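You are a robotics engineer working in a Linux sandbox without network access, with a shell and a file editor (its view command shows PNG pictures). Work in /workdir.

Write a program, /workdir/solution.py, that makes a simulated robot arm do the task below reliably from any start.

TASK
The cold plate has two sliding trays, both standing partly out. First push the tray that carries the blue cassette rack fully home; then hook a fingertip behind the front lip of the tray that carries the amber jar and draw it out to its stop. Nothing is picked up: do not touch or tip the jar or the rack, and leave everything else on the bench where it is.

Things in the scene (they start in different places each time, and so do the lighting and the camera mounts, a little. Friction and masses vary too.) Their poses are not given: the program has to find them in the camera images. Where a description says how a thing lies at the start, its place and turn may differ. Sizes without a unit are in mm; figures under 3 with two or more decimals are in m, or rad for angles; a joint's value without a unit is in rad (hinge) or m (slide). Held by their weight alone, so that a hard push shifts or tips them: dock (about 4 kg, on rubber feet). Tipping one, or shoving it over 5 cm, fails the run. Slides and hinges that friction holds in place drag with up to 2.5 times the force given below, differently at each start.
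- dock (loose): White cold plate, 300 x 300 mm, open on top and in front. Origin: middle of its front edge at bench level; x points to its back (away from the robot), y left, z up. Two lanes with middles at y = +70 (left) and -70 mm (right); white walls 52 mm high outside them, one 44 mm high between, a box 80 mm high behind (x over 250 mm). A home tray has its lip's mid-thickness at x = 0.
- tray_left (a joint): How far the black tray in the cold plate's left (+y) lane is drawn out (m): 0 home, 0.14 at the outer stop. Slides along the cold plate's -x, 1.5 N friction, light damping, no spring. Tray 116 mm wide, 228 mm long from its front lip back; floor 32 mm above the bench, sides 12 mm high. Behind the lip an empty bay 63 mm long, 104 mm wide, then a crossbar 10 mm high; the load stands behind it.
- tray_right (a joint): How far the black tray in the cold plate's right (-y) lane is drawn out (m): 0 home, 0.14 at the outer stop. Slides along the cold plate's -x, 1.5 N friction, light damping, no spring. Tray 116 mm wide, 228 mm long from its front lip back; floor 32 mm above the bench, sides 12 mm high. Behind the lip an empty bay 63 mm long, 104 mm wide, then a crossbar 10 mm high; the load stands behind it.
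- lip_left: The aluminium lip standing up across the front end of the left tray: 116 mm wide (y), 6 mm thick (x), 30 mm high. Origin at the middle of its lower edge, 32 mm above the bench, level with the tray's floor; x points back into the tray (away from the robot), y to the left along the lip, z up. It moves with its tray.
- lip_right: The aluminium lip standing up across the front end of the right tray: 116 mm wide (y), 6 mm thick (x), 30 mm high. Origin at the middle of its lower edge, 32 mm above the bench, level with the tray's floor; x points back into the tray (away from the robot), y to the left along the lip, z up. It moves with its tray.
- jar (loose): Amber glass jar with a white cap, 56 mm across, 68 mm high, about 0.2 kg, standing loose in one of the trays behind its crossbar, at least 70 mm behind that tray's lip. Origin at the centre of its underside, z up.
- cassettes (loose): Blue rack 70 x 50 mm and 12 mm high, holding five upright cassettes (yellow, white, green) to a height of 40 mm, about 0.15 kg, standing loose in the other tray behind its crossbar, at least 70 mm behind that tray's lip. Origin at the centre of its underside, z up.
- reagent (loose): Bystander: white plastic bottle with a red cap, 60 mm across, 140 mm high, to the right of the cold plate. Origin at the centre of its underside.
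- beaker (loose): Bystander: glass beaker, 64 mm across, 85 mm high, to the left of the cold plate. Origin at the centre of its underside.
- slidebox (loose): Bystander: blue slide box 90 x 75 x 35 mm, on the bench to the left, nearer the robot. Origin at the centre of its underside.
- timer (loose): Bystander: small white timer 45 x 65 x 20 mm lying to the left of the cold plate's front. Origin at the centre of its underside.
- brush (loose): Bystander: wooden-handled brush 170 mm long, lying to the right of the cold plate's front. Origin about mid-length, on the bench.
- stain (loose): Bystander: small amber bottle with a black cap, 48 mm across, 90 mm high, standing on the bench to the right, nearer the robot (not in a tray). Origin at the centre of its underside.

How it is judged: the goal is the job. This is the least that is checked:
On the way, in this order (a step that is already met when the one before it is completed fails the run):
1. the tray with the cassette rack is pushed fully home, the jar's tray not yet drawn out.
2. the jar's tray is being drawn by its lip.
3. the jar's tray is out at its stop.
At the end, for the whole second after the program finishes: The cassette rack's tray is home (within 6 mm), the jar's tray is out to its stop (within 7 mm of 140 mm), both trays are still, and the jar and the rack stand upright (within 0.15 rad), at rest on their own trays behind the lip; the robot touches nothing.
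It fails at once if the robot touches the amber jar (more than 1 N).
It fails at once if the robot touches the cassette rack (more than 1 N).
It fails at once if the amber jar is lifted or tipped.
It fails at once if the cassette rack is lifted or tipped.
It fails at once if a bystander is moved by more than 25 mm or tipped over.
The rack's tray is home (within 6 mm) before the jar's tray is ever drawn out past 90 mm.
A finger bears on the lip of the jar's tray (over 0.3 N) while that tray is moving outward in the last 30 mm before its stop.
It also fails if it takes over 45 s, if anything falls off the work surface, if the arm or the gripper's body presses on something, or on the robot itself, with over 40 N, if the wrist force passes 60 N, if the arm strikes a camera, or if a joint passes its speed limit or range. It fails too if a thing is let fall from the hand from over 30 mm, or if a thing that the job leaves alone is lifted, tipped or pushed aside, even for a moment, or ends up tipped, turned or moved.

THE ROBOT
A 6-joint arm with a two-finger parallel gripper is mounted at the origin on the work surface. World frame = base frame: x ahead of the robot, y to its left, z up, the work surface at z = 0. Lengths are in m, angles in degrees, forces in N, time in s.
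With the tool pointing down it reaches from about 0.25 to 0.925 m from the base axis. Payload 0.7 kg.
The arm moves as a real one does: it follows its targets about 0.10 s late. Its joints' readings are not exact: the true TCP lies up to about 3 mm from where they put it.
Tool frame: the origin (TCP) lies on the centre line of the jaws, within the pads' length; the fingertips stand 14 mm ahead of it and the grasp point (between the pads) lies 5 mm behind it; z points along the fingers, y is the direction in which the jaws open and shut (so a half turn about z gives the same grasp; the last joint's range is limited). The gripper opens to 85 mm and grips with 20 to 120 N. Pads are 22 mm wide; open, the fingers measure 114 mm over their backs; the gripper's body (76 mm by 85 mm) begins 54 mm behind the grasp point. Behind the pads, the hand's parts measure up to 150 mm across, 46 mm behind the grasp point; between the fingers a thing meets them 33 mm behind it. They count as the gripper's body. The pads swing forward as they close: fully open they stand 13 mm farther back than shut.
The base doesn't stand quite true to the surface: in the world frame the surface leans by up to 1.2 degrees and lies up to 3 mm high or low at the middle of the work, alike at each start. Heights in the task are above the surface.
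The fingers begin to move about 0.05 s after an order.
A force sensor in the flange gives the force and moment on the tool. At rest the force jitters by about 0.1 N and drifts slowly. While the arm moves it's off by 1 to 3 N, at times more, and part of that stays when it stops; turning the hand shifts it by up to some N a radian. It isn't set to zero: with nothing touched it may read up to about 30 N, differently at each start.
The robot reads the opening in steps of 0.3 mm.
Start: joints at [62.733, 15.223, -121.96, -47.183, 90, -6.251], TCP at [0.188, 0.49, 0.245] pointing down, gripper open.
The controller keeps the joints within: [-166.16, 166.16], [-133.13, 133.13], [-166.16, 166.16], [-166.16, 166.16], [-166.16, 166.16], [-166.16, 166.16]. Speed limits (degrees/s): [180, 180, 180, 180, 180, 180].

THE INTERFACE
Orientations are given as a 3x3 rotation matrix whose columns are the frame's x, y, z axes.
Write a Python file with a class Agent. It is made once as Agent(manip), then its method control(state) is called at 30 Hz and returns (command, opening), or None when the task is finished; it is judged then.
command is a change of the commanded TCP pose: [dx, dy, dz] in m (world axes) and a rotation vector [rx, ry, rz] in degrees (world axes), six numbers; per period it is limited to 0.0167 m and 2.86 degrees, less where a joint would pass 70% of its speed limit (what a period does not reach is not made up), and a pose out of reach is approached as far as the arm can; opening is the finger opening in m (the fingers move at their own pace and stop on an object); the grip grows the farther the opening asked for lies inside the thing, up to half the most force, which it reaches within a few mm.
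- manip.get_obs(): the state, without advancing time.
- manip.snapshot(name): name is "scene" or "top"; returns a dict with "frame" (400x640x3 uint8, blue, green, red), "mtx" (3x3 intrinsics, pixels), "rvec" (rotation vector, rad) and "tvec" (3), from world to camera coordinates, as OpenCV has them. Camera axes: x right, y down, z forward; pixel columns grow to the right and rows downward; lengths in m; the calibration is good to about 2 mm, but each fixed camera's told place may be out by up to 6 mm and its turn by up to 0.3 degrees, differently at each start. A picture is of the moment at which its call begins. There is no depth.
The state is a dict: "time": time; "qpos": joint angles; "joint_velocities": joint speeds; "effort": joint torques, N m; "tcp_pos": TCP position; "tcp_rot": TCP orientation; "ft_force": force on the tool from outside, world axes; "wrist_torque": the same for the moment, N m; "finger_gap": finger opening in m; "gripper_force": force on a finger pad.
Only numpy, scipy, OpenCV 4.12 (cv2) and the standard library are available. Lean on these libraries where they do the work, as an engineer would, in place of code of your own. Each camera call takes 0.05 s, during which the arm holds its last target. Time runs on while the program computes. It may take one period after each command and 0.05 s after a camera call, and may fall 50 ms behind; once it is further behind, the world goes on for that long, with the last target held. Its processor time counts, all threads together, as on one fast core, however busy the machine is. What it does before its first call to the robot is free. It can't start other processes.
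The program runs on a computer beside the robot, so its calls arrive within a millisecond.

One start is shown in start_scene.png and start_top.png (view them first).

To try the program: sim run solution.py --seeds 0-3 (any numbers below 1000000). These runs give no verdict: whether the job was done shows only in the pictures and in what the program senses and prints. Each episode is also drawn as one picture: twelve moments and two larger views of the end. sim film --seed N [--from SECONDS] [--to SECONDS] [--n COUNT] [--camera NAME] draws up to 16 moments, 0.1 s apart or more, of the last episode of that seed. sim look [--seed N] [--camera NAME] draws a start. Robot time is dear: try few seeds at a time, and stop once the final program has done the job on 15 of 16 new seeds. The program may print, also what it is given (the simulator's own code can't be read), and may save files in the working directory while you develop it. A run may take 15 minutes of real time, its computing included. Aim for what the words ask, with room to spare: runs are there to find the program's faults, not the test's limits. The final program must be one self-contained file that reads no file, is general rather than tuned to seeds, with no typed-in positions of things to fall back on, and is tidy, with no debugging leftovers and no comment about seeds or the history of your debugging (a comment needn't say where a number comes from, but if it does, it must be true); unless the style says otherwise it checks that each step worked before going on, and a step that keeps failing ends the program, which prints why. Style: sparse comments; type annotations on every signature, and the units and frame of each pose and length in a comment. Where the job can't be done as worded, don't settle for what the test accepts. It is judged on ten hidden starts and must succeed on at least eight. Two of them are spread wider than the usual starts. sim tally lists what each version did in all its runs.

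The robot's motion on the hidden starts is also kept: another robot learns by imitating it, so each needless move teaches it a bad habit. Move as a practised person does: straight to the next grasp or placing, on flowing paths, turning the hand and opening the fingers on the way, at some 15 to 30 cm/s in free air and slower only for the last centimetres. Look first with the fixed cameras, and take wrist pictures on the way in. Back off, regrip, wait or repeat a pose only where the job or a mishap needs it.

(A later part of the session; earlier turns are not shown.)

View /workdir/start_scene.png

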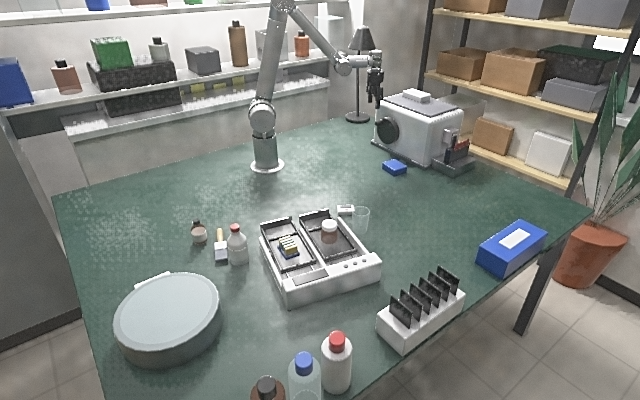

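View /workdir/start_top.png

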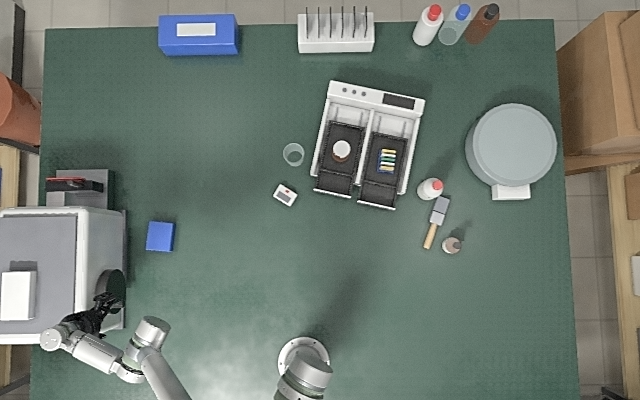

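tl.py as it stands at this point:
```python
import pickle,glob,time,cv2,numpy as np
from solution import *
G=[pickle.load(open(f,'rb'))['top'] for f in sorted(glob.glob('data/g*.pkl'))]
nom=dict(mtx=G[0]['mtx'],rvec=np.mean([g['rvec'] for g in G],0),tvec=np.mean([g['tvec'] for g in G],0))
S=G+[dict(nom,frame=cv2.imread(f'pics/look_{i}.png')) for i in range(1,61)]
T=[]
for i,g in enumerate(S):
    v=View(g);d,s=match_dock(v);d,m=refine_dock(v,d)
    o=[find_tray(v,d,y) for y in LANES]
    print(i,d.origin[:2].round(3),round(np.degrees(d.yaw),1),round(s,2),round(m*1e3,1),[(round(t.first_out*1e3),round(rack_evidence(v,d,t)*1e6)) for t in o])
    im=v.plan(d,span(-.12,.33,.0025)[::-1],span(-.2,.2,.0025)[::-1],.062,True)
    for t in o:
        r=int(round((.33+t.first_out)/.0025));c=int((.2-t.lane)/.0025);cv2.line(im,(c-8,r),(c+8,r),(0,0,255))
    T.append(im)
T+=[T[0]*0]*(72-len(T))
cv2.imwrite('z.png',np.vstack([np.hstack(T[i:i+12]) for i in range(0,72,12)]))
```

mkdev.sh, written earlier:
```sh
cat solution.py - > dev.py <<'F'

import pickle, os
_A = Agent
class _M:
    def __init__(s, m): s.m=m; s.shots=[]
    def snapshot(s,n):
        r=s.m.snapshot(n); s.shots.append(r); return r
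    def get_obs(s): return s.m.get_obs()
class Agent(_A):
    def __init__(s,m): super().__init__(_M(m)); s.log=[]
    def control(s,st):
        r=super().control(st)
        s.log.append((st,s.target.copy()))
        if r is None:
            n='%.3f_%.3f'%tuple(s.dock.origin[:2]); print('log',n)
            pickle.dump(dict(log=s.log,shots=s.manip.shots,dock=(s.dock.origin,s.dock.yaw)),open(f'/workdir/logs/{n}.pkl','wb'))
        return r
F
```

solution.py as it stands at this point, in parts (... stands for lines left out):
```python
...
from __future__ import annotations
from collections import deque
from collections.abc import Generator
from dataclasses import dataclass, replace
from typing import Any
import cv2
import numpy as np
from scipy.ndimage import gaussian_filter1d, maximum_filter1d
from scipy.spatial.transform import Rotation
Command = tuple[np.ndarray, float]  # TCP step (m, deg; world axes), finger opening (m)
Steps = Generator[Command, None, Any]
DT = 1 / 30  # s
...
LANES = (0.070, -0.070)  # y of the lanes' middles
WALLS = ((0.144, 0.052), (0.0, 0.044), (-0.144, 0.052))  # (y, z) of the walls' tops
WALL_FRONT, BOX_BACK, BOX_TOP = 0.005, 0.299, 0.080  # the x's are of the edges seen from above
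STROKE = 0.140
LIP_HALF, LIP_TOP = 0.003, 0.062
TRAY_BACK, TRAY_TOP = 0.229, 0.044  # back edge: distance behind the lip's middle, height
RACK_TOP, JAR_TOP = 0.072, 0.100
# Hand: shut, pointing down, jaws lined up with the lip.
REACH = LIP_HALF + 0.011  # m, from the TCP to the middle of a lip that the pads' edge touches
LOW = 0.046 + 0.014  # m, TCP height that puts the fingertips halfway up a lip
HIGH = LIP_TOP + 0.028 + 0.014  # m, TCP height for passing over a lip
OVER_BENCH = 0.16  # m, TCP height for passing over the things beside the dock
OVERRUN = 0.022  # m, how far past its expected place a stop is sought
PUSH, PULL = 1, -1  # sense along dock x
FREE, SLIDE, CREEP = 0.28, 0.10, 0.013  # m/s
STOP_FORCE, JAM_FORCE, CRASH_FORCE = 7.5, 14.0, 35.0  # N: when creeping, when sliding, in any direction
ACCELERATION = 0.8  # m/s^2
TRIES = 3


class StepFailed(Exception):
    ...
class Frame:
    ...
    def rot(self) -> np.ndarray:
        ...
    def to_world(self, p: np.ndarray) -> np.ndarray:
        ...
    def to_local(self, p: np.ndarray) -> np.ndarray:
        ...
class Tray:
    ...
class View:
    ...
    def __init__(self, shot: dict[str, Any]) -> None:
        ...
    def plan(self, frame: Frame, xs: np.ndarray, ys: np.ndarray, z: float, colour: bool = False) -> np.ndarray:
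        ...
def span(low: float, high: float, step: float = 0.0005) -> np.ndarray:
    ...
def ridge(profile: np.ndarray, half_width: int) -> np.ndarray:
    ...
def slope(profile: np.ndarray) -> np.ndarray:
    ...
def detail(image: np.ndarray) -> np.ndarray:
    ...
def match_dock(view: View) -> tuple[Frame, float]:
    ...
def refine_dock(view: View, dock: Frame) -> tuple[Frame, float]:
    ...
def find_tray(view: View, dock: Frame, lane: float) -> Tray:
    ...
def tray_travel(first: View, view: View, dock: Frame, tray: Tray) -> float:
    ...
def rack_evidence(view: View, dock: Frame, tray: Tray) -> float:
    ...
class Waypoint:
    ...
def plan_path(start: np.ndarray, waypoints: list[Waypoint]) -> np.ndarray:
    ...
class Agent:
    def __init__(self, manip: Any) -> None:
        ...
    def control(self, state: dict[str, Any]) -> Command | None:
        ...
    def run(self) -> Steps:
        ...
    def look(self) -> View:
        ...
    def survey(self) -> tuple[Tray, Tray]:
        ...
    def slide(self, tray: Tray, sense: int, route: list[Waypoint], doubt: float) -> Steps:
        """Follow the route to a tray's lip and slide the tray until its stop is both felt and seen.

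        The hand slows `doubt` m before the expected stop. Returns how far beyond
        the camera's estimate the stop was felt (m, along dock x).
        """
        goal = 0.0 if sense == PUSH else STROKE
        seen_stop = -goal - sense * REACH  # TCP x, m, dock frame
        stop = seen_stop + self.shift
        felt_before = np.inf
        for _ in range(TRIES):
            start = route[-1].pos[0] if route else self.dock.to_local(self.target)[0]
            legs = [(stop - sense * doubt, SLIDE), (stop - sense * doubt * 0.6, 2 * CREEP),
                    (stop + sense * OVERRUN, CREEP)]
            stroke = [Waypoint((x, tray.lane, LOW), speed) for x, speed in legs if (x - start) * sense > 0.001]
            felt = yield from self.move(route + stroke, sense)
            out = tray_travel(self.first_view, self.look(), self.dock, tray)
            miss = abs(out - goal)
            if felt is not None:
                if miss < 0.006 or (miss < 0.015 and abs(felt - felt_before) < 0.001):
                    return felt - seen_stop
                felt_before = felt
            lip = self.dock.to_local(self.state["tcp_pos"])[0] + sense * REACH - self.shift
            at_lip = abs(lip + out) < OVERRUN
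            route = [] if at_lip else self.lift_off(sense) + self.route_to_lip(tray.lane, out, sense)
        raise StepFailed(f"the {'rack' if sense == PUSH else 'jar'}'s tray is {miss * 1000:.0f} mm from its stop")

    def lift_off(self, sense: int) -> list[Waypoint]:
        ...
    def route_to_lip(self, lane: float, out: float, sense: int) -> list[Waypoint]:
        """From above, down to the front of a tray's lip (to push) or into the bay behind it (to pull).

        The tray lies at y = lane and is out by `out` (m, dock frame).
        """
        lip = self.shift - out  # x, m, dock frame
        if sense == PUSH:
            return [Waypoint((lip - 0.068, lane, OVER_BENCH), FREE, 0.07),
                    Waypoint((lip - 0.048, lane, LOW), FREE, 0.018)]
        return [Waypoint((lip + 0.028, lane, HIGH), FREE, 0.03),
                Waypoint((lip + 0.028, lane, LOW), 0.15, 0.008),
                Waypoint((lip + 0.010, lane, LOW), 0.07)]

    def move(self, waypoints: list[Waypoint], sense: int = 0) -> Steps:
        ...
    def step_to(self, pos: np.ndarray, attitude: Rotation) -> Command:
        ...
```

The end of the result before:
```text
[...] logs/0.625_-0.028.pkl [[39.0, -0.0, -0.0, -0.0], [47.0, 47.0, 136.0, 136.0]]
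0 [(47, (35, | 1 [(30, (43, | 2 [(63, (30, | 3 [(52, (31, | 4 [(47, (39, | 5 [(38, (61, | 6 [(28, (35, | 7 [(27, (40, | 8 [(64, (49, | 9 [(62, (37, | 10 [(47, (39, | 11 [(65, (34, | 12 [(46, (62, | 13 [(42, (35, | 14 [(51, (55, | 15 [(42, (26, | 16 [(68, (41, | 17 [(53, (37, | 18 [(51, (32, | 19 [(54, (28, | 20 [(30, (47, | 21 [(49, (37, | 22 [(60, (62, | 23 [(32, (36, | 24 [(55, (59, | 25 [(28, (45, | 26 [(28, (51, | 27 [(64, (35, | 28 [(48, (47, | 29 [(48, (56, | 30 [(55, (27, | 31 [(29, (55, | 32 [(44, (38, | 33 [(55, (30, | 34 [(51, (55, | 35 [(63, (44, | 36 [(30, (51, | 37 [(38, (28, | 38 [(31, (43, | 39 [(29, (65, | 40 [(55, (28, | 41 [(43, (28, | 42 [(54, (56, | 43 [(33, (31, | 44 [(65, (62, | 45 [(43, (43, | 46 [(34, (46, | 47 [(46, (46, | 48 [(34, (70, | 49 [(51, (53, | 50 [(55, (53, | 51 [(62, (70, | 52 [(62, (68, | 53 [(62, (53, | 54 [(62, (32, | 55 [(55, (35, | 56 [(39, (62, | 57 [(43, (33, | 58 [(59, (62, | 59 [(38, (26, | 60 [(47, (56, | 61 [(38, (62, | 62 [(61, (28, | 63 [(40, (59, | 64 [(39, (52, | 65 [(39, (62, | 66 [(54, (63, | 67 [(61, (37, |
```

```bash
cd /workdir; python3 - <<'E'
s=open('solution.py').read()
s=s.replace("FREE, SLIDE, CREEP = 0.28, 0.10, 0.013","FREE, DRAW, MEET, CREEP = 0.28, 0.12, 0.07, 0.013")
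s=s.replace("legs = [(stop - sense * doubt, SLIDE), (stop - sense * doubt * 0.6, 2 * CREEP),\n","legs = [(stop - sense * doubt, MEET if sense == PUSH else DRAW),\n                    (stop - sense * doubt * 0.6, 2 * CREEP),\n")
s=s.replace("Waypoint((lip + 0.010, lane, LOW), 0.07)","Waypoint((lip + 0.010, lane, LOW), MEET)")
open('solution.py','w').write(s)
E
rm logs/*; sh mkdev.sh; cat dev.py - > fault.py <<'E'

_B=Agent
class Agent(_B):
    spiked=False; missed=False
    def control(s,st):
        p=s.dock.to_local(st['tcp_pos'])
        if not s.spiked and s.first_view and p[2]<LOW+.004 and p[0]>-0.042:
            s.spiked=True; st=dict(st,ft_force=st['ft_force']-16*s.dock.rot[:,0]); print('spike',st['time'])
        return super().control(st)
    def route_to_lip(s,lane,out,sense):
        if sense==PULL and not s.missed: s.missed=True; out+=0.065
        print('route',sense,round(out,3),round(s.state['time'],2))
        return super().route_to_lip(lane,out,sense)
    def run(s):
        yield from super().run()
        x,y,z=s.dock.to_local(s.target)
        yield from s.move([Waypoint((x,y,LOW+.002),.1)])
        for _ in range(8): yield s.step_to(s.target,s.attitude)
        f=s.state['ft_force'][2]
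        while s.state['ft_force'][2]-f<4 and s.target[2]>.035: yield s.step_to(s.target-[0,0,.0003],s.attitude)
        print('floor at tcp z',s.state['tcp_pos'])
        yield from s.move([Waypoint((x,y,HIGH),.1)])
E
sim run fault.py --seeds 5
```

```text
seed 5: ran (17.03 s)
  peaks (forces smoothed over 0.04 s; joint_speed as a share of its limit): {'wrist_N': 16.16, 'joint_speed': 0.24}
  printed:
    route 1 0.04 0.0
    spike 3.0167
    route -1 0.092 4.7
    route -1 0.027 8.72
    Done: the rack's tray is seen -0 mm out, the jar's 137 mm.
    floor at tcp z [0.486029   0.25001436 0.0476242 ]
    log 0.586_0.163
seed 5 drawn, picture: /workdir/pics/film_14_5.png
1 run
```

View /workdir/pics/film_14_5.png

```bash
cd /workdir; cat solution.py; awk 'length>120' solution.py
```

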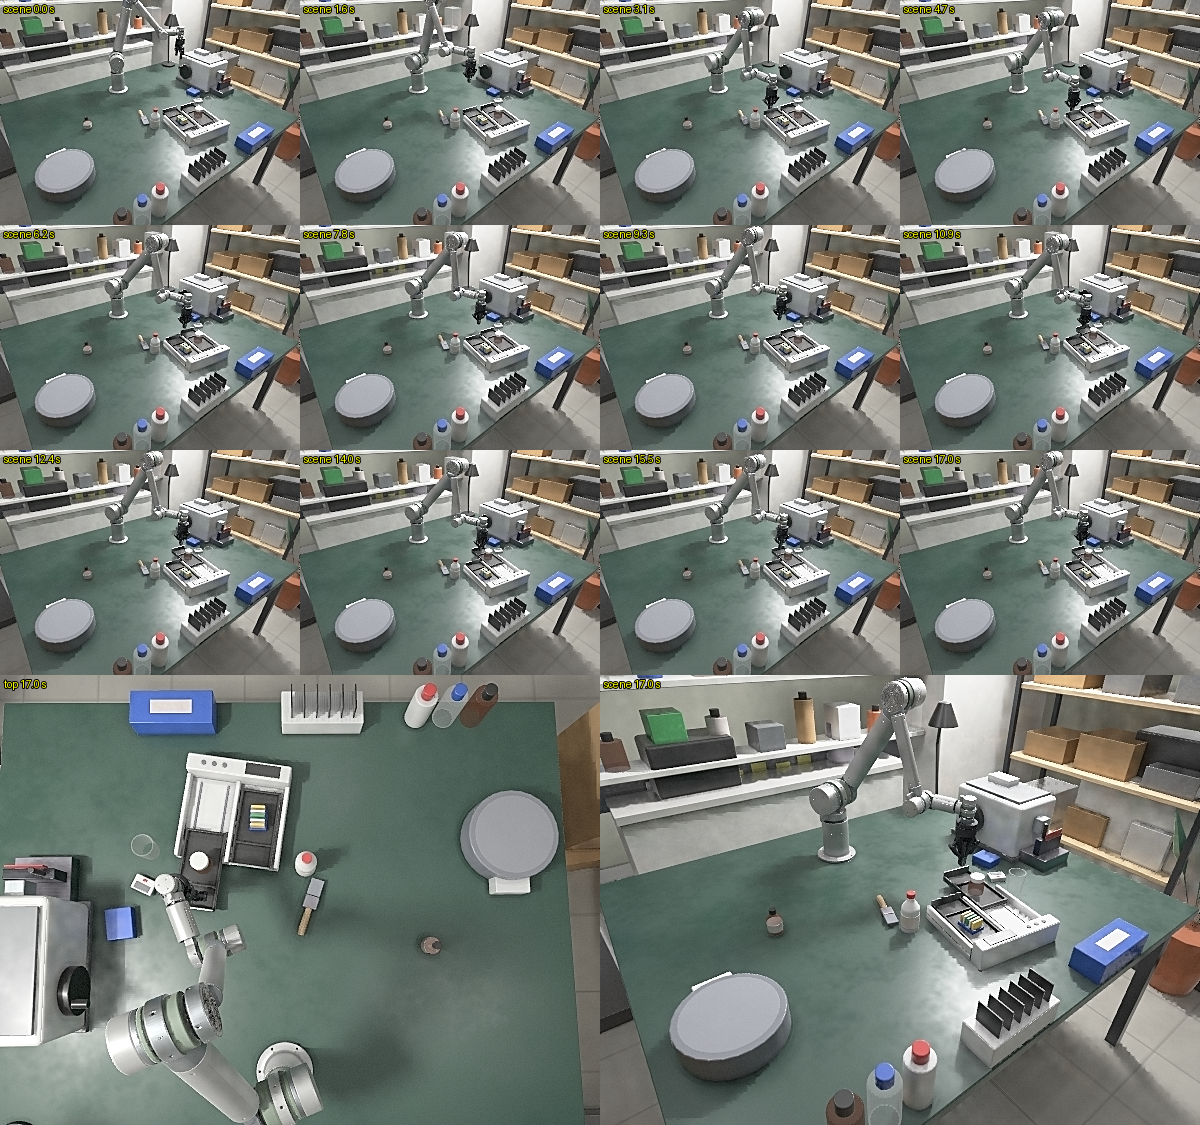

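```text
"""Push the cassette rack's tray home, then hook the jar's tray and draw it out.

Lengths are in m, angles in rad, forces in N and times in s unless marked.
World frame: the robot's base. Dock frame: origin at the middle of the cold
plate's front edge on the bench, x to its back, y left, z up.
"""
from __future__ import annotations

from collections import deque
from collections.abc import Generator
from dataclasses import dataclass, replace
from typing import Any

import cv2
import numpy as np
from scipy.ndimage import gaussian_filter1d, maximum_filter1d
from scipy.spatial.transform import Rotation

Command = tuple[np.ndarray, float]  # TCP step (m, deg; world axes), finger opening (m)
Steps = Generator[Command, None, Any]

DT = 1 / 30  # s

# Cold plate, m, dock frame.
LANES = (0.070, -0.070)  # y of the lanes' middles
WALLS = ((0.144, 0.052), (0.0, 0.044), (-0.144, 0.052))  # (y, z) of the walls' tops
WALL_FRONT, BOX_BACK, BOX_TOP = 0.005, 0.299, 0.080  # the x's are of the edges seen from above
STROKE = 0.140
LIP_HALF, LIP_TOP = 0.003, 0.062
TRAY_BACK, TRAY_TOP = 0.229, 0.044  # back edge: distance behind the lip's middle, height
RACK_TOP, JAR_TOP = 0.072, 0.100

# Hand: shut, pointing down, jaws lined up with the lip.
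REACH = LIP_HALF + 0.011  # m, from the TCP to the middle of a lip that the pads' edge touches
LOW = 0.046 + 0.014  # m, TCP height that puts the fingertips halfway up a lip
HIGH = LIP_TOP + 0.028 + 0.014  # m, TCP height for passing over a lip
OVER_BENCH = 0.16  # m, TCP height for passing over the things beside the dock
OVERRUN = 0.022  # m, how far past its expected place a stop is sought
PUSH, PULL = 1, -1  # sense along dock x
FREE, DRAW, MEET, CREEP = 0.28, 0.12, 0.07, 0.013  # m/s
STOP_FORCE, JAM_FORCE, CRASH_FORCE = 7.5, 14.0, 35.0  # N: when creeping, when sliding, in any direction
ACCELERATION = 0.8  # m/s^2
TRIES = 3


class StepFailed(Exception):
    """A step of the job did not work; the message says why."""


@dataclass
class Frame:
    """A level frame on the bench."""

    origin: np.ndarray  # m, world
    yaw: float  # rad, about world z

    @property
    def rot(self) -> np.ndarray:
        return Rotation.from_euler("z", self.yaw).as_matrix()

    def to_world(self, p: np.ndarray) -> np.ndarray:
        """p: m, this frame; returns m, world."""
        return np.asarray(p) @ self.rot.T + self.origin

    def to_local(self, p: np.ndarray) -> np.ndarray:
        """p: m, world; returns m, this frame."""
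        return (np.asarray(p) - self.origin) @ self.rot


@dataclass
class Tray:
    lane: float  # y of its middle, m, dock frame
    first_out: float  # m, how far it was out at the start
    load_top: float = RACK_TOP  # m above the bench


class View:
    """One picture from the top camera."""

    def __init__(self, shot: dict[str, Any]) -> None:
        self.colour = shot["frame"]
        self.white = self.colour.min(axis=2).astype(np.float32)
        pose = np.column_stack([cv2.Rodrigues(np.asarray(shot["rvec"], float))[0], np.ravel(shot["tvec"])])
        self.projection = shot["mtx"] @ pose  # world (m) to pixels

    def plan(self, frame: Frame, xs: np.ndarray, ys: np.ndarray, z: float, colour: bool = False) -> np.ndarray:
        """The picture on a level grid, rows along xs, columns along ys (m, in frame)."""
        grid = np.eye(4)[:, :3]
        grid[:3, 0] = frame.rot[:, 1] * (ys[1] - ys[0])
        grid[:3, 1] = frame.rot[:, 0] * (xs[1] - xs[0])
        grid[:, 2] = [*frame.to_world([xs[0], ys[0], z]), 1.0]
        return cv2.warpPerspective(self.colour if colour else self.white, self.projection @ grid,
                                   (len(ys), len(xs)), flags=cv2.INTER_LINEAR | cv2.WARP_INVERSE_MAP)


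def span(low: float, high: float, step: float = 0.0005) -> np.ndarray:
    """Evenly spaced coordinates, m."""
    return np.arange(low, high + step / 2, step)


def ridge(profile: np.ndarray, half_width: int) -> np.ndarray:
    """How much brighter each sample is than both of its flanks (half_width in samples)."""
    smooth = np.pad(gaussian_filter1d(profile, half_width / 3), half_width, mode="edge")
    return smooth[half_width:-half_width] - (smooth[:-2 * half_width] + smooth[2 * half_width:]) / 2


def slope(profile: np.ndarray) -> np.ndarray:
    """Rise in brightness over some 5 mm of a profile sampled every 0.5 mm."""
    return 10 * gaussian_filter1d(profile, 3, order=1)


def detail(image: np.ndarray) -> np.ndarray:
    """The image without its noise and without slow changes such as glare."""
    return cv2.GaussianBlur(image, (0, 0), 0.8) - cv2.GaussianBlur(image, (0, 0), 4.0)


def match_dock(view: View) -> tuple[Frame, float]:
    """Rough dock frame (world) from its pattern of white walls and black trays, and the match score."""
    cell = 0.006  # m
    tx, ty = np.meshgrid(span(-0.048, 0.336, cell), span(-0.18, 0.18, cell), indexing="ij")  # m, dock
    template = np.full(tx.shape, 0.35, np.float32)
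    inside = (abs(ty) < 0.151) & (tx > 0) & (tx < BOX_BACK + 0.008)
    template[inside] = np.interp(tx[inside], [0.15, 0.21], [0.25, 0.7])  # black trays, then white lanes
    template[inside & (tx > 0.255)] = 0.9
    for y, _ in WALLS:
        template[inside & (abs(ty - y) < 0.007)] = 1.0
    template = detail(template)
    xs = ys = span(-0.54, 0.54, cell)
    best, best_score = Frame(np.zeros(3), 0.0), -1.0
    for yaw in np.radians(np.arange(-48, 49, 4)):
        search = Frame(np.array([0.62, 0.0, 0.0]), yaw)  # middle of the arm's reach ahead
        image = detail(view.plan(search, xs, ys, WALLS[0][1]))
        _, score, _, (col, row) = cv2.minMaxLoc(cv2.matchTemplate(image, template, cv2.TM_CCOEFF_NORMED))
        if score > best_score:
            best, best_score = Frame(search.to_world([xs[row] - tx[0, 0], ys[col] - ty[0, 0], 0.0]), yaw), score
    return best, best_score


def refine_dock(view: View, dock: Frame) -> tuple[Frame, float]:
    """Dock frame (world) fitted to the walls and the box, and the walls' rms misfit (m)."""
    for reach in (0.022, 0.014, 0.014):
        across, along, offset = span(-reach, reach), [], []
        for y, z in WALLS:
            for x in (0.04, 0.09, 0.14, 0.19):
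                profile = view.plan(dock, span(x - 0.025, x + 0.025, 0.002), y + across, z).mean(axis=0)
                along.append(x)
                offset.append(across[ridge(profile, 20).argmax()])
        turn, dy = np.polyfit(along, offset, 1)
        misfit = float(np.std(offset - turn * np.array(along)))
        dock = Frame(dock.to_world([0.0, dy, 0.0]), dock.yaw + turn)
        fronts = sum(view.plan(dock, WALL_FRONT + across, y + span(-0.003, 0.003), z).mean(axis=1)
                     for y, z in WALLS[::2]) / 2
        back = view.plan(dock, BOX_BACK + across, span(0.0, 0.13, 0.002), BOX_TOP).mean(axis=1)
        dx = across[(slope(fronts) / 2 - slope(back)).argmax()]
        dock = Frame(dock.to_world([dx, 0.0, 0.0]), dock.yaw)
    return dock, misfit


def find_tray(view: View, dock: Frame, lane: float) -> Tray:
    """The tray in the lane at y = lane (m, dock frame), from its lip and its back edge."""
    xs, ys = span(-STROKE - 0.02, 0.012), lane + span(-0.05, 0.05, 0.002)
    lip = ridge(np.median(view.plan(dock, xs, ys, LIP_TOP), axis=1), 14)
    back = slope(np.percentile(view.plan(dock, xs + TRAY_BACK, ys, TRAY_TOP), 25, axis=1))
    return Tray(lane, float(-xs[(lip + maximum_filter1d(back, 25)).argmax()]))


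def tray_travel(first: View, view: View, dock: Frame, tray: Tray) -> float:
    """How far a tray is out (m), from how its load has moved since the first view; the hand hides the lip."""
    cell, near, far, slack = 0.001, 0.085, 0.215, 0.012  # m; near and far are behind the lip
    ys, xs = tray.lane + span(-0.05, 0.05, 0.002), span(near - STROKE - slack, far + slack, cell)
    load = first.plan(dock, span(near, far, cell) - tray.first_out, ys, tray.load_top, colour=True)
    lane = view.plan(dock, xs, ys, tray.load_top, colour=True)
    return float(near - xs[cv2.matchTemplate(lane, load, cv2.TM_CCOEFF_NORMED).argmax()])


def rack_evidence(view: View, dock: Frame, tray: Tray) -> float:
    """Area (m^2) of blue, green and yellow behind a tray's crossbar."""
    cell = 0.002  # m
    patch = view.plan(dock, span(0.07, 0.21, cell) - tray.first_out, tray.lane + span(-0.05, 0.05, cell),
                      RACK_TOP, colour=True)
    hue, saturation, _ = cv2.split(cv2.cvtColor(patch, cv2.COLOR_BGR2HSV))
    coloured = (np.ptp(patch, axis=2) > 20) & (saturation > 35) & (hue > 19) & (hue < 130)
    return float(coloured.sum()) * cell**2


@dataclass
class Waypoint:
    pos: tuple[float, float, float]  # TCP, m, dock frame
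    speed: float  # m/s, limit on the way to it
    blend: float = 0.0  # m, how far before and after it the corner is rounded


def plan_path(start: np.ndarray, waypoints: list[Waypoint]) -> np.ndarray:
    """TCP positions (m, dock frame), one per period, from rest at start along the rounded path to rest."""
    corners = np.array([start] + [w.pos for w in waypoints])
    points, limits = [corners[0]], [0.0]
    for i, way in enumerate(waypoints, 1):
        before, corner, after = corners[i - 1], corners[i], corners[min(i + 1, len(waypoints))]
        ends = [corner + (p - corner) * min(way.blend / max(np.linalg.norm(p - corner), 1e-9), 0.5)
                for p in (before, after)]
        for a, b, c in ((points[-1], (points[-1] + ends[0]) / 2, ends[0]), (ends[0], corner, ends[1])):
            count = int((np.linalg.norm(b - a) + np.linalg.norm(c - b)) / 0.0005)
            u = np.linspace(0, 1, count + 1)[1:, None]
            points.extend((1 - u) ** 2 * a + 2 * u * (1 - u) * b + u**2 * c)
            limits.extend([way.speed] * count)
    path = np.array(points)
    if len(path) < 3:
        return corners[-1:]
    steps = np.diff(path, axis=0)
    lengths = np.linalg.norm(steps, axis=1)
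    curvature = np.linalg.norm(np.diff(steps / lengths[:, None], axis=0), axis=1) / lengths[1:]
    squared = np.square(limits)
    squared[1:-1] = np.minimum(squared[1:-1], ACCELERATION / (curvature + 1e-6))
    squared[-1] = 0.0
    gain = 2 * ACCELERATION * np.concatenate([[0.0], np.cumsum(lengths)])
    speed = np.sqrt(np.minimum(np.minimum.accumulate(squared - gain) + gain,
                               np.minimum.accumulate((squared + gain)[::-1])[::-1] - gain).clip(0))
    times = np.concatenate([[0.0], np.cumsum(2 * lengths / (speed[1:] + speed[:-1]))])
    ticks = np.arange(DT, times[-1] + DT, DT)
    return np.column_stack([np.interp(ticks, times, axis) for axis in path.T])


class Agent:
    def __init__(self, manip: Any) -> None:
        self.manip = manip
        self.state: dict[str, Any] = {}
        self.target = np.zeros(3)  # commanded TCP, m, world
        self.attitude = Rotation.identity()  # commanded tool orientation, world
        self.dock = Frame(np.zeros(3), 0.0)  # as the camera sees it
        self.first_view: View | None = None
        self.shift = 0.0  # m, along dock x: where the hand finds things, less where the camera sees them
        self.free_forces: deque[np.ndarray] = deque(maxlen=6)  # N, world, latest readings in free air
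        self.job = self.run()

    def control(self, state: dict[str, Any]) -> Command | None:
        self.state = state
        try:
            return next(self.job, None)
        except StepFailed as why:
            print(f"Stopped: {why}.")
            return None

    def run(self) -> Steps:
        self.target = np.array(self.state["tcp_pos"])
        self.attitude = Rotation.from_matrix(self.state["tcp_rot"])
        self.free_forces.append(np.array(self.state["ft_force"]))
        rack, jar = self.survey()
        approach = self.route_to_lip(rack.lane, rack.first_out, PUSH)
        self.shift = yield from self.slide(rack, PUSH, approach, doubt=0.018)
        hop = self.lift_off(PUSH) + self.route_to_lip(jar.lane, jar.first_out, PULL)
        yield from self.slide(jar, PULL, hop, doubt=0.004)
        yield from self.move(self.lift_off(PULL))
        view = self.look()
        home, out = (tray_travel(self.first_view, view, self.dock, tray) for tray in (rack, jar))
        result = f"the rack's tray is seen {home * 1000:.0f} mm out, the jar's {out * 1000:.0f} mm"
        if abs(home) > 0.006 or abs(out - STROKE) > 0.007:
            raise StepFailed(result)
        print(f"Done: {result}.")

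    def look(self) -> View:
        return View(self.manip.snapshot("top"))

    def survey(self) -> tuple[Tray, Tray]:
        """Find the cold plate; return the rack's tray and the jar's."""
        for _ in range(TRIES):
            view = self.look()
            dock, score = match_dock(view)
            dock, misfit = refine_dock(view, dock)
            if score < 0.4 or misfit > 0.003:
                why = f"the cold plate was not found (match {score:.2f}, misfit {misfit * 1000:.1f} mm)"
                continue
            trays = [find_tray(view, dock, lane) for lane in LANES]
            areas = [rack_evidence(view, dock, tray) for tray in trays]
            rack = int(np.argmax(areas))
            if areas[rack] > max(1.5e-4, 2 * areas[1 - rack]):
                self.dock, self.first_view = dock, view
                return trays[rack], replace(trays[1 - rack], load_top=JAR_TOP)
            why = "the rack could not be told from the jar"
        raise StepFailed(why)

    def slide(self, tray: Tray, sense: int, route: list[Waypoint], doubt: float) -> Steps:
        """Follow the route to a tray's lip and slide the tray until its stop is both felt and seen.

        The hand slows `doubt` m before the expected stop. Returns how far beyond
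        the camera's estimate the stop was felt (m, along dock x).
        """
        goal = 0.0 if sense == PUSH else STROKE
        seen_stop = -goal - sense * REACH  # TCP x, m, dock frame
        stop = seen_stop + self.shift
        felt_before = np.inf
        for _ in range(TRIES):
            start = route[-1].pos[0] if route else self.dock.to_local(self.target)[0]
            legs = [(stop - sense * doubt, MEET if sense == PUSH else DRAW),
                    (stop - sense * doubt * 0.6, 2 * CREEP),
                    (stop + sense * OVERRUN, CREEP)]
            stroke = [Waypoint((x, tray.lane, LOW), speed) for x, speed in legs if (x - start) * sense > 0.001]
            felt = yield from self.move(route + stroke, sense)
            out = tray_travel(self.first_view, self.look(), self.dock, tray)
            miss = abs(out - goal)
            if felt is not None:
                if miss < 0.006 or (miss < 0.015 and abs(felt - felt_before) < 0.001):
                    return felt - seen_stop
                felt_before = felt
            lip = self.dock.to_local(self.state["tcp_pos"])[0] + sense * REACH - self.shift
            at_lip = abs(lip + out) < OVERRUN
            route = [] if at_lip else self.lift_off(sense) + self.route_to_lip(tray.lane, out, sense)
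        raise StepFailed(f"the {'rack' if sense == PUSH else 'jar'}'s tray is {miss * 1000:.0f} mm from its stop")

    def lift_off(self, sense: int) -> list[Waypoint]:
        """Ease off a lip that was pressed in the given sense, and rise above it."""
        x, y, _ = self.dock.to_local(self.target)
        return [Waypoint((x - sense * 0.009, y, LOW + 0.004), FREE, 0.005),
                Waypoint((x - sense * 0.011, y, HIGH), FREE, 0.03)]

    def route_to_lip(self, lane: float, out: float, sense: int) -> list[Waypoint]:
        """From above, down to the front of a tray's lip (to push) or into the bay behind it (to pull).

        The tray lies at y = lane and is out by `out` (m, dock frame).
        """
        lip = self.shift - out  # x, m, dock frame
        if sense == PUSH:
            return [Waypoint((lip - 0.068, lane, OVER_BENCH), FREE, 0.07),
                    Waypoint((lip - 0.048, lane, LOW), FREE, 0.018)]
        return [Waypoint((lip + 0.028, lane, HIGH), FREE, 0.03),
                Waypoint((lip + 0.028, lane, LOW), 0.15, 0.008),
                Waypoint((lip + 0.010, lane, LOW), MEET)]

    def move(self, waypoints: list[Waypoint], sense: int = 0) -> Steps:
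        """Follow the waypoints, lining the hand up with the dock on the way to the first.

        With a sense along dock x, the level stretch at the end is cut short at a stop.
        Returns the TCP's x there (m, dock frame), or None if none was felt.
        """
        start = self.dock.to_local(self.target)
        path = plan_path(start, waypoints)
        steps = np.linalg.norm(np.diff(path, axis=0, prepend=[start]), axis=1)
        aligned = Rotation.from_matrix(self.dock.rot @ np.diag([1.0, -1.0, -1.0]))
        turn = (self.attitude * aligned.inv()).as_rotvec()
        lead_in = np.linalg.norm(waypoints[0].pos - start) if waypoints else 0.0
        left = np.clip(1 - np.cumsum(steps) / max(lead_in, 1e-3), 0, 1)
        level_from = max(np.flatnonzero(path[:, 2] > LOW + 0.001), default=-1) + 1
        for i, pos in enumerate(path):
            force = (self.state["ft_force"] - np.mean(self.free_forces, axis=0)) @ self.dock.rot  # N, dock
            here = self.dock.to_local(self.state["tcp_pos"])
            if i >= level_from and -sense * force[0] > (STOP_FORCE if steps[i] < 3 * CREEP * DT else JAM_FORCE):
                yield self.step_to(self.dock.to_world([here[0] - sense * 0.001, *pos[1:]]), aligned)
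                return float(here[0])
            aloft = i < level_from and here[2] > LOW + 0.005
            if (aloft or i >= level_from) and np.linalg.norm(force) > CRASH_FORCE:
                yield self.step_to(self.dock.to_world(path[max(i - 6, 0)]), self.attitude)
                raise StepFailed("the hand ran into something")
            if aloft:
                self.free_forces.append(np.array(self.state["ft_force"]))
            share = left[i] ** 2 * (3 - 2 * left[i])
            yield self.step_to(self.dock.to_world(pos), Rotation.from_rotvec(turn * share) * aligned)
        return None

    def step_to(self, pos: np.ndarray, attitude: Rotation) -> Command:
        """One period's command towards a TCP pose (m, world), with the fingers shut."""
        step = pos - self.target
        step *= min(1.0, 0.016 / max(np.linalg.norm(step), 1e-9))
        turn = (attitude * self.attitude.inv()).as_rotvec()
        turn *= min(1.0, np.radians(2.7) / max(np.linalg.norm(turn), 1e-9))
        self.target = self.target + step
        self.attitude = Rotation.from_rotvec(turn) * self.attitude
        return np.concatenate([step, np.degrees(turn)]), 0.0
```

```bash
cd /workdir; python3 - <<'E'
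s=open('solution.py').read()
s=s.replace('''            force = (self.state["ft_force"] - np.mean(self.free_forces, axis=0)) @ self.dock.rot  # N, dock
            here = self.dock.to_local(self.state["tcp_pos"])
            if i >= level_from and -sense * force[0] > (STOP_FORCE if steps[i] < 3 * CREEP * DT else JAM_FORCE):
                yield self.step_to(self.dock.to_world([here[0] - sense * 0.001, *pos[1:]]), aligned)
                return float(here[0])
''','''            force, here = self.force(), self.dock.to_local(self.state["tcp_pos"])
            creeping = steps[max(i - 3, 0):i + 1].max() < 3 * CREEP * DT  # the arm lags by three periods
            if i >= level_from and -sense * force[0] > (STOP_FORCE if creeping else JAM_FORCE):
                yield self.step_to(self.dock.to_world([here[0] - sense * 0.001, *pos[1:]]), aligned)
                return float(here[0]) if -sense * self.force()[0] > 0.8 * STOP_FORCE else None
''')
s=s.replace('''    def survey(''','''    def force(self) -> np.ndarray:
        """Contact force on the hand, N, dock frame."""
        return (self.state["ft_force"] - np.mean(self.free_forces, axis=0)) @ self.dock.rot

    def survey(''')
s=s.replace("[0.62, 0.0, 0.0]), yaw)  # middle of the arm's reach ahead","[0.59, 0.0, 0.0]), yaw)  # m, world: middle of the arm's reach")
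s=s.replace("    for reach in (0.022, 0.014, 0.014):\n        across, along, offset = span(-reach, reach), [], []","    for window in (0.022, 0.014, 0.014):  # m, searched each way\n        across, along, offset = span(-window, window), [], []")
s=s.replace("# the x's are of the edges seen from above","# x and x as seen from above, z")
s=s.replace("STROKE = 0.140\n","STROKE = 0.140  # from home to the outer stop\n").replace("RACK_TOP, JAR_TOP = 0.072, 0.100","RACK_TOP, JAR_TOP = 0.072, 0.100  # z")
s=s.replace("0.003, 0.062\n","0.003, 0.062  # half its thickness, z\n")
open('solution.py','w').write(s)
E
python3 tl.py | awk '{print $(NF-5),$(NF-4)}' | sort | head -2; sim run solution.py --seeds 2000-2007
```

```text
0.55 0.4
0.55 1.3
seed 2000: ran (9.37 s)
  peaks (forces smoothed over 0.04 s; joint_speed as a share of its limit): {'wrist_N': 16.95, 'joint_speed': 0.23}
  printed:
    Done: the rack's tray is seen 1 mm out, the jar's 140 mm.
seed 2001: ran (9.7 s)
  peaks (forces smoothed over 0.04 s; joint_speed as a share of its limit): {'wrist_N': 15.05, 'joint_speed': 0.24}
  printed:
    Done: the rack's tray is seen 3 mm out, the jar's 139 mm.
seed 2002: ran (9.0 s)
  peaks (forces smoothed over 0.04 s; joint_speed as a share of its limit): {'wrist_N': 12.95, 'joint_speed': 0.25}
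  printed:
    Done: the rack's tray is seen 1 mm out, the jar's 139 mm.
seed 2003: ran (9.27 s)
  peaks (forces smoothed over 0.04 s; joint_speed as a share of its limit): {'wrist_N': 13.33, 'joint_speed': 0.3}
  printed:
    Done: the rack's tray is seen 1 mm out, the jar's 140 mm.
seed 2004: ran (8.77 s)
  peaks (forces smoothed over 0.04 s; joint_speed as a share of its limit): {'wrist_N': 14.47, 'joint_speed': 0.3}
  printed:
    Done: the rack's tray is seen 1 mm out, the jar's 139 mm.
seed 2005: ran (9.6 s)
  peaks (forces smoothed over 0.04 s; joint_speed as a share of its limit): {'wrist_N': 11.92, 'joint_speed': 0.29}
  printed:
    Done: the rack's tray is seen 1 mm out, the jar's 138 mm.
seed 2006: ran (8.43 s)
  peaks (forces smoothed over 0.04 s; joint_speed as a share of its limit): {'wrist_N': 13.53, 'joint_speed': 0.3}
  printed:
    Done: the rack's tray is seen 1 mm out, the jar's 139 mm.
seed 2007: ran (9.43 s)
  peaks (forces smoothed over 0.04 s; joint_speed as a share of its limit): {'wrist_N': 17.94, 'joint_speed': 0.29}
  printed:
    Done: the rack's tray is seen -0 mm out, the jar's 137 mm.
seed 2000 drawn, picture: /workdir/pics/film_22_2000.png
seed 2001 drawn, picture: /workdir/pics/film_22_2001.png
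seed 2002 drawn, picture: /workdir/pics/film_22_2002.png
seed 2003 drawn, picture: /workdir/pics/film_22_2003.png
seed 2004 drawn, picture: /workdir/pics/film_22_2004.png
seed 2005 drawn, picture: /workdir/pics/film_22_2005.png
seed 2006 drawn, picture: /workdir/pics/film_22_2006.png
seed 2007 drawn, picture: /workdir/pics/film_22_2007.png
8 run
```

```bash
cd /workdir; sim run solution.py --seeds 2008-2015 | grep -v drawn; sim tally; python3 - <<'E'
import cv2,glob,numpy as np
fs=sorted(glob.glob('pics/film_*_20??.png'),key=lambda f:f[-8:])
T=[cv2.imread(f)[715:965,110:470] for f in fs]
cv2.imwrite('z.png',cv2.resize(np.vstack([np.hstack(T[i:i+4]) for i in range(0,16,4)]),None,fx=1.3,fy=1.3,interpolation=cv2.INTER_CUBIC))
E
```

View /workdir/z.png

```text
seed 2008: ran (8.73 s)
  peaks (forces smoothed over 0.04 s; joint_speed as a share of its limit): {'wrist_N': 16.47, 'joint_speed': 0.28}
  printed:
    Done: the rack's tray is seen -0 mm out, the jar's 139 mm.
seed 2009: ran (9.53 s)
  peaks (forces smoothed over 0.04 s; joint_speed as a share of its limit): {'wrist_N': 15.85, 'joint_speed': 0.23}
  printed:
    Done: the rack's tray is seen 1 mm out, the jar's 138 mm.
seed 2010: ran (10.1 s)
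  peaks (forces smoothed over 0.04 s; joint_speed as a share of its limit): {'wrist_N': 16.82, 'joint_speed': 0.3}
  printed:
    Done: the rack's tray is seen 1 mm out, the jar's 139 mm.
seed 2011: ran (9.77 s)
  peaks (forces smoothed over 0.04 s; joint_speed as a share of its limit): {'wrist_N': 12.52, 'joint_speed': 0.28}
  printed:
    Done: the rack's tray is seen 1 mm out, the jar's 139 mm.
seed 2012: ran (10.4 s)
  peaks (forces smoothed over 0.04 s; joint_speed as a share of its limit): {'wrist_N': 15.69, 'joint_speed': 0.3}
  printed:
    Done: the rack's tray is seen 1 mm out, the jar's 138 mm.
seed 2013: ran (9.77 s)
  peaks (forces smoothed over 0.04 s; joint_speed as a share of its limit): {'wrist_N': 17.89, 'joint_speed': 0.22}
  printed:
    Done: the rack's tray is seen 1 mm out, the jar's 138 mm.
seed 2014: ran (9.2 s)
  peaks (forces smoothed over 0.04 s; joint_speed as a share of its limit): {'wrist_N': 11.82, 'joint_speed': 0.25}
  printed:
    Done: the rack's tray is seen -0 mm out, the jar's 138 mm.
seed 2015: ran (9.07 s)
  peaks (forces smoothed over 0.04 s; joint_speed as a share of its limit): {'wrist_N': 17.16, 'joint_speed': 0.29}
  printed:
    Done: the rack's tray is seen 1 mm out, the jar's 139 mm.
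8 run
version 1, grab.py: 8 runs, on seeds 0-7; peak wrist force 0 N, highest fall 0 mm, largest shift of a thing to be left alone 0 mm
version 2, dev.py: 1 runs, on seeds 0; peak wrist force 22 N, highest fall 0 mm, largest shift of a thing to be left alone 0 mm
version 3, dev.py: 4 runs, on seeds 1-4; peak wrist force 20 N, highest fall 0 mm, largest shift of a thing to be left alone 0 mm
version 4, fault.py: 1 runs, on seeds 5; peak wrist force 16 N, highest fall 0 mm, largest shift of a thing to be left alone 0 mm
version 5, solution.py as it stands: 16 runs, on seeds 2000-2015; peak wrist force 18 N, highest fall 0 mm, largest shift of a thing to be left alone 0 mm
```

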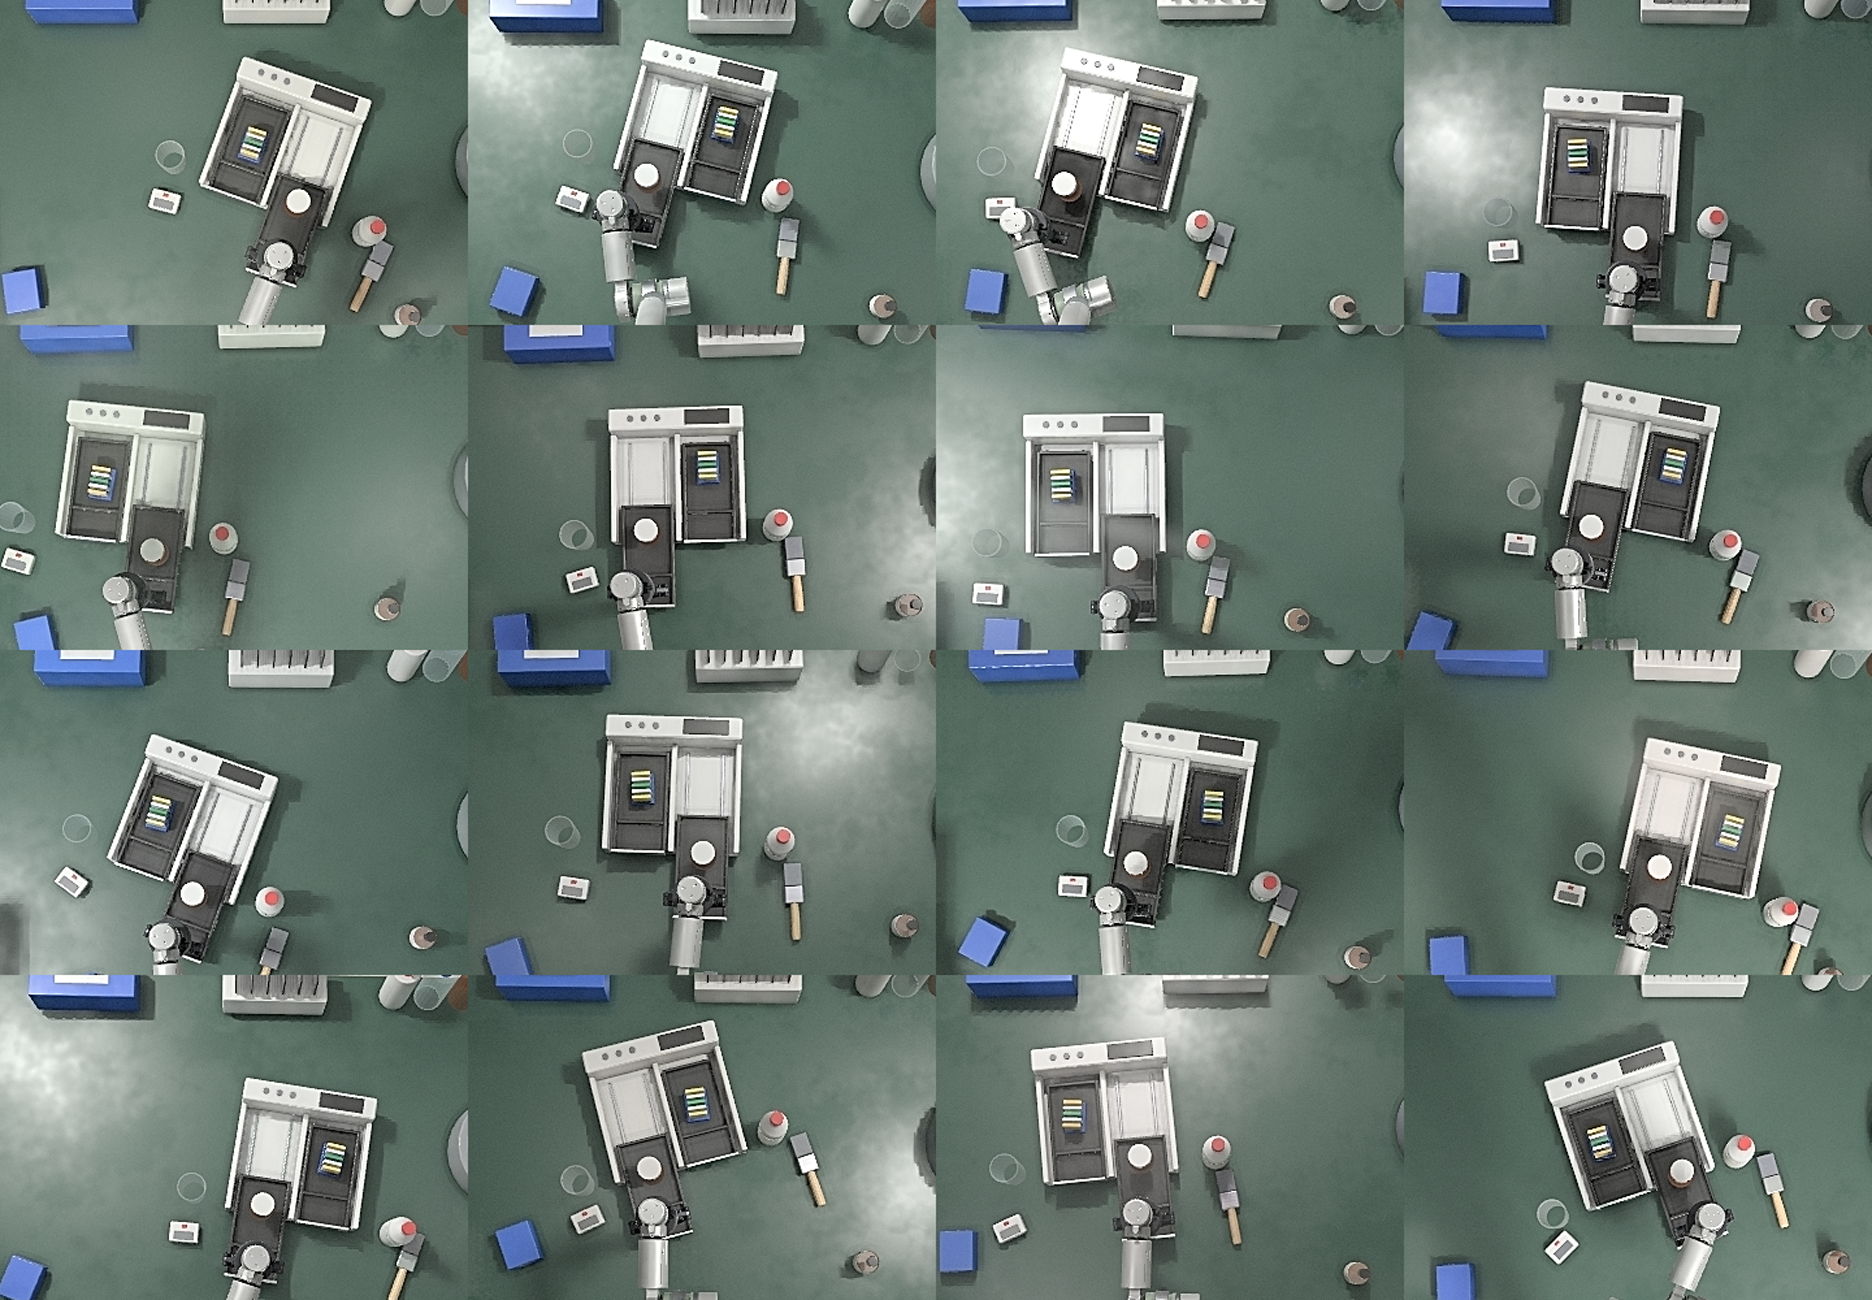

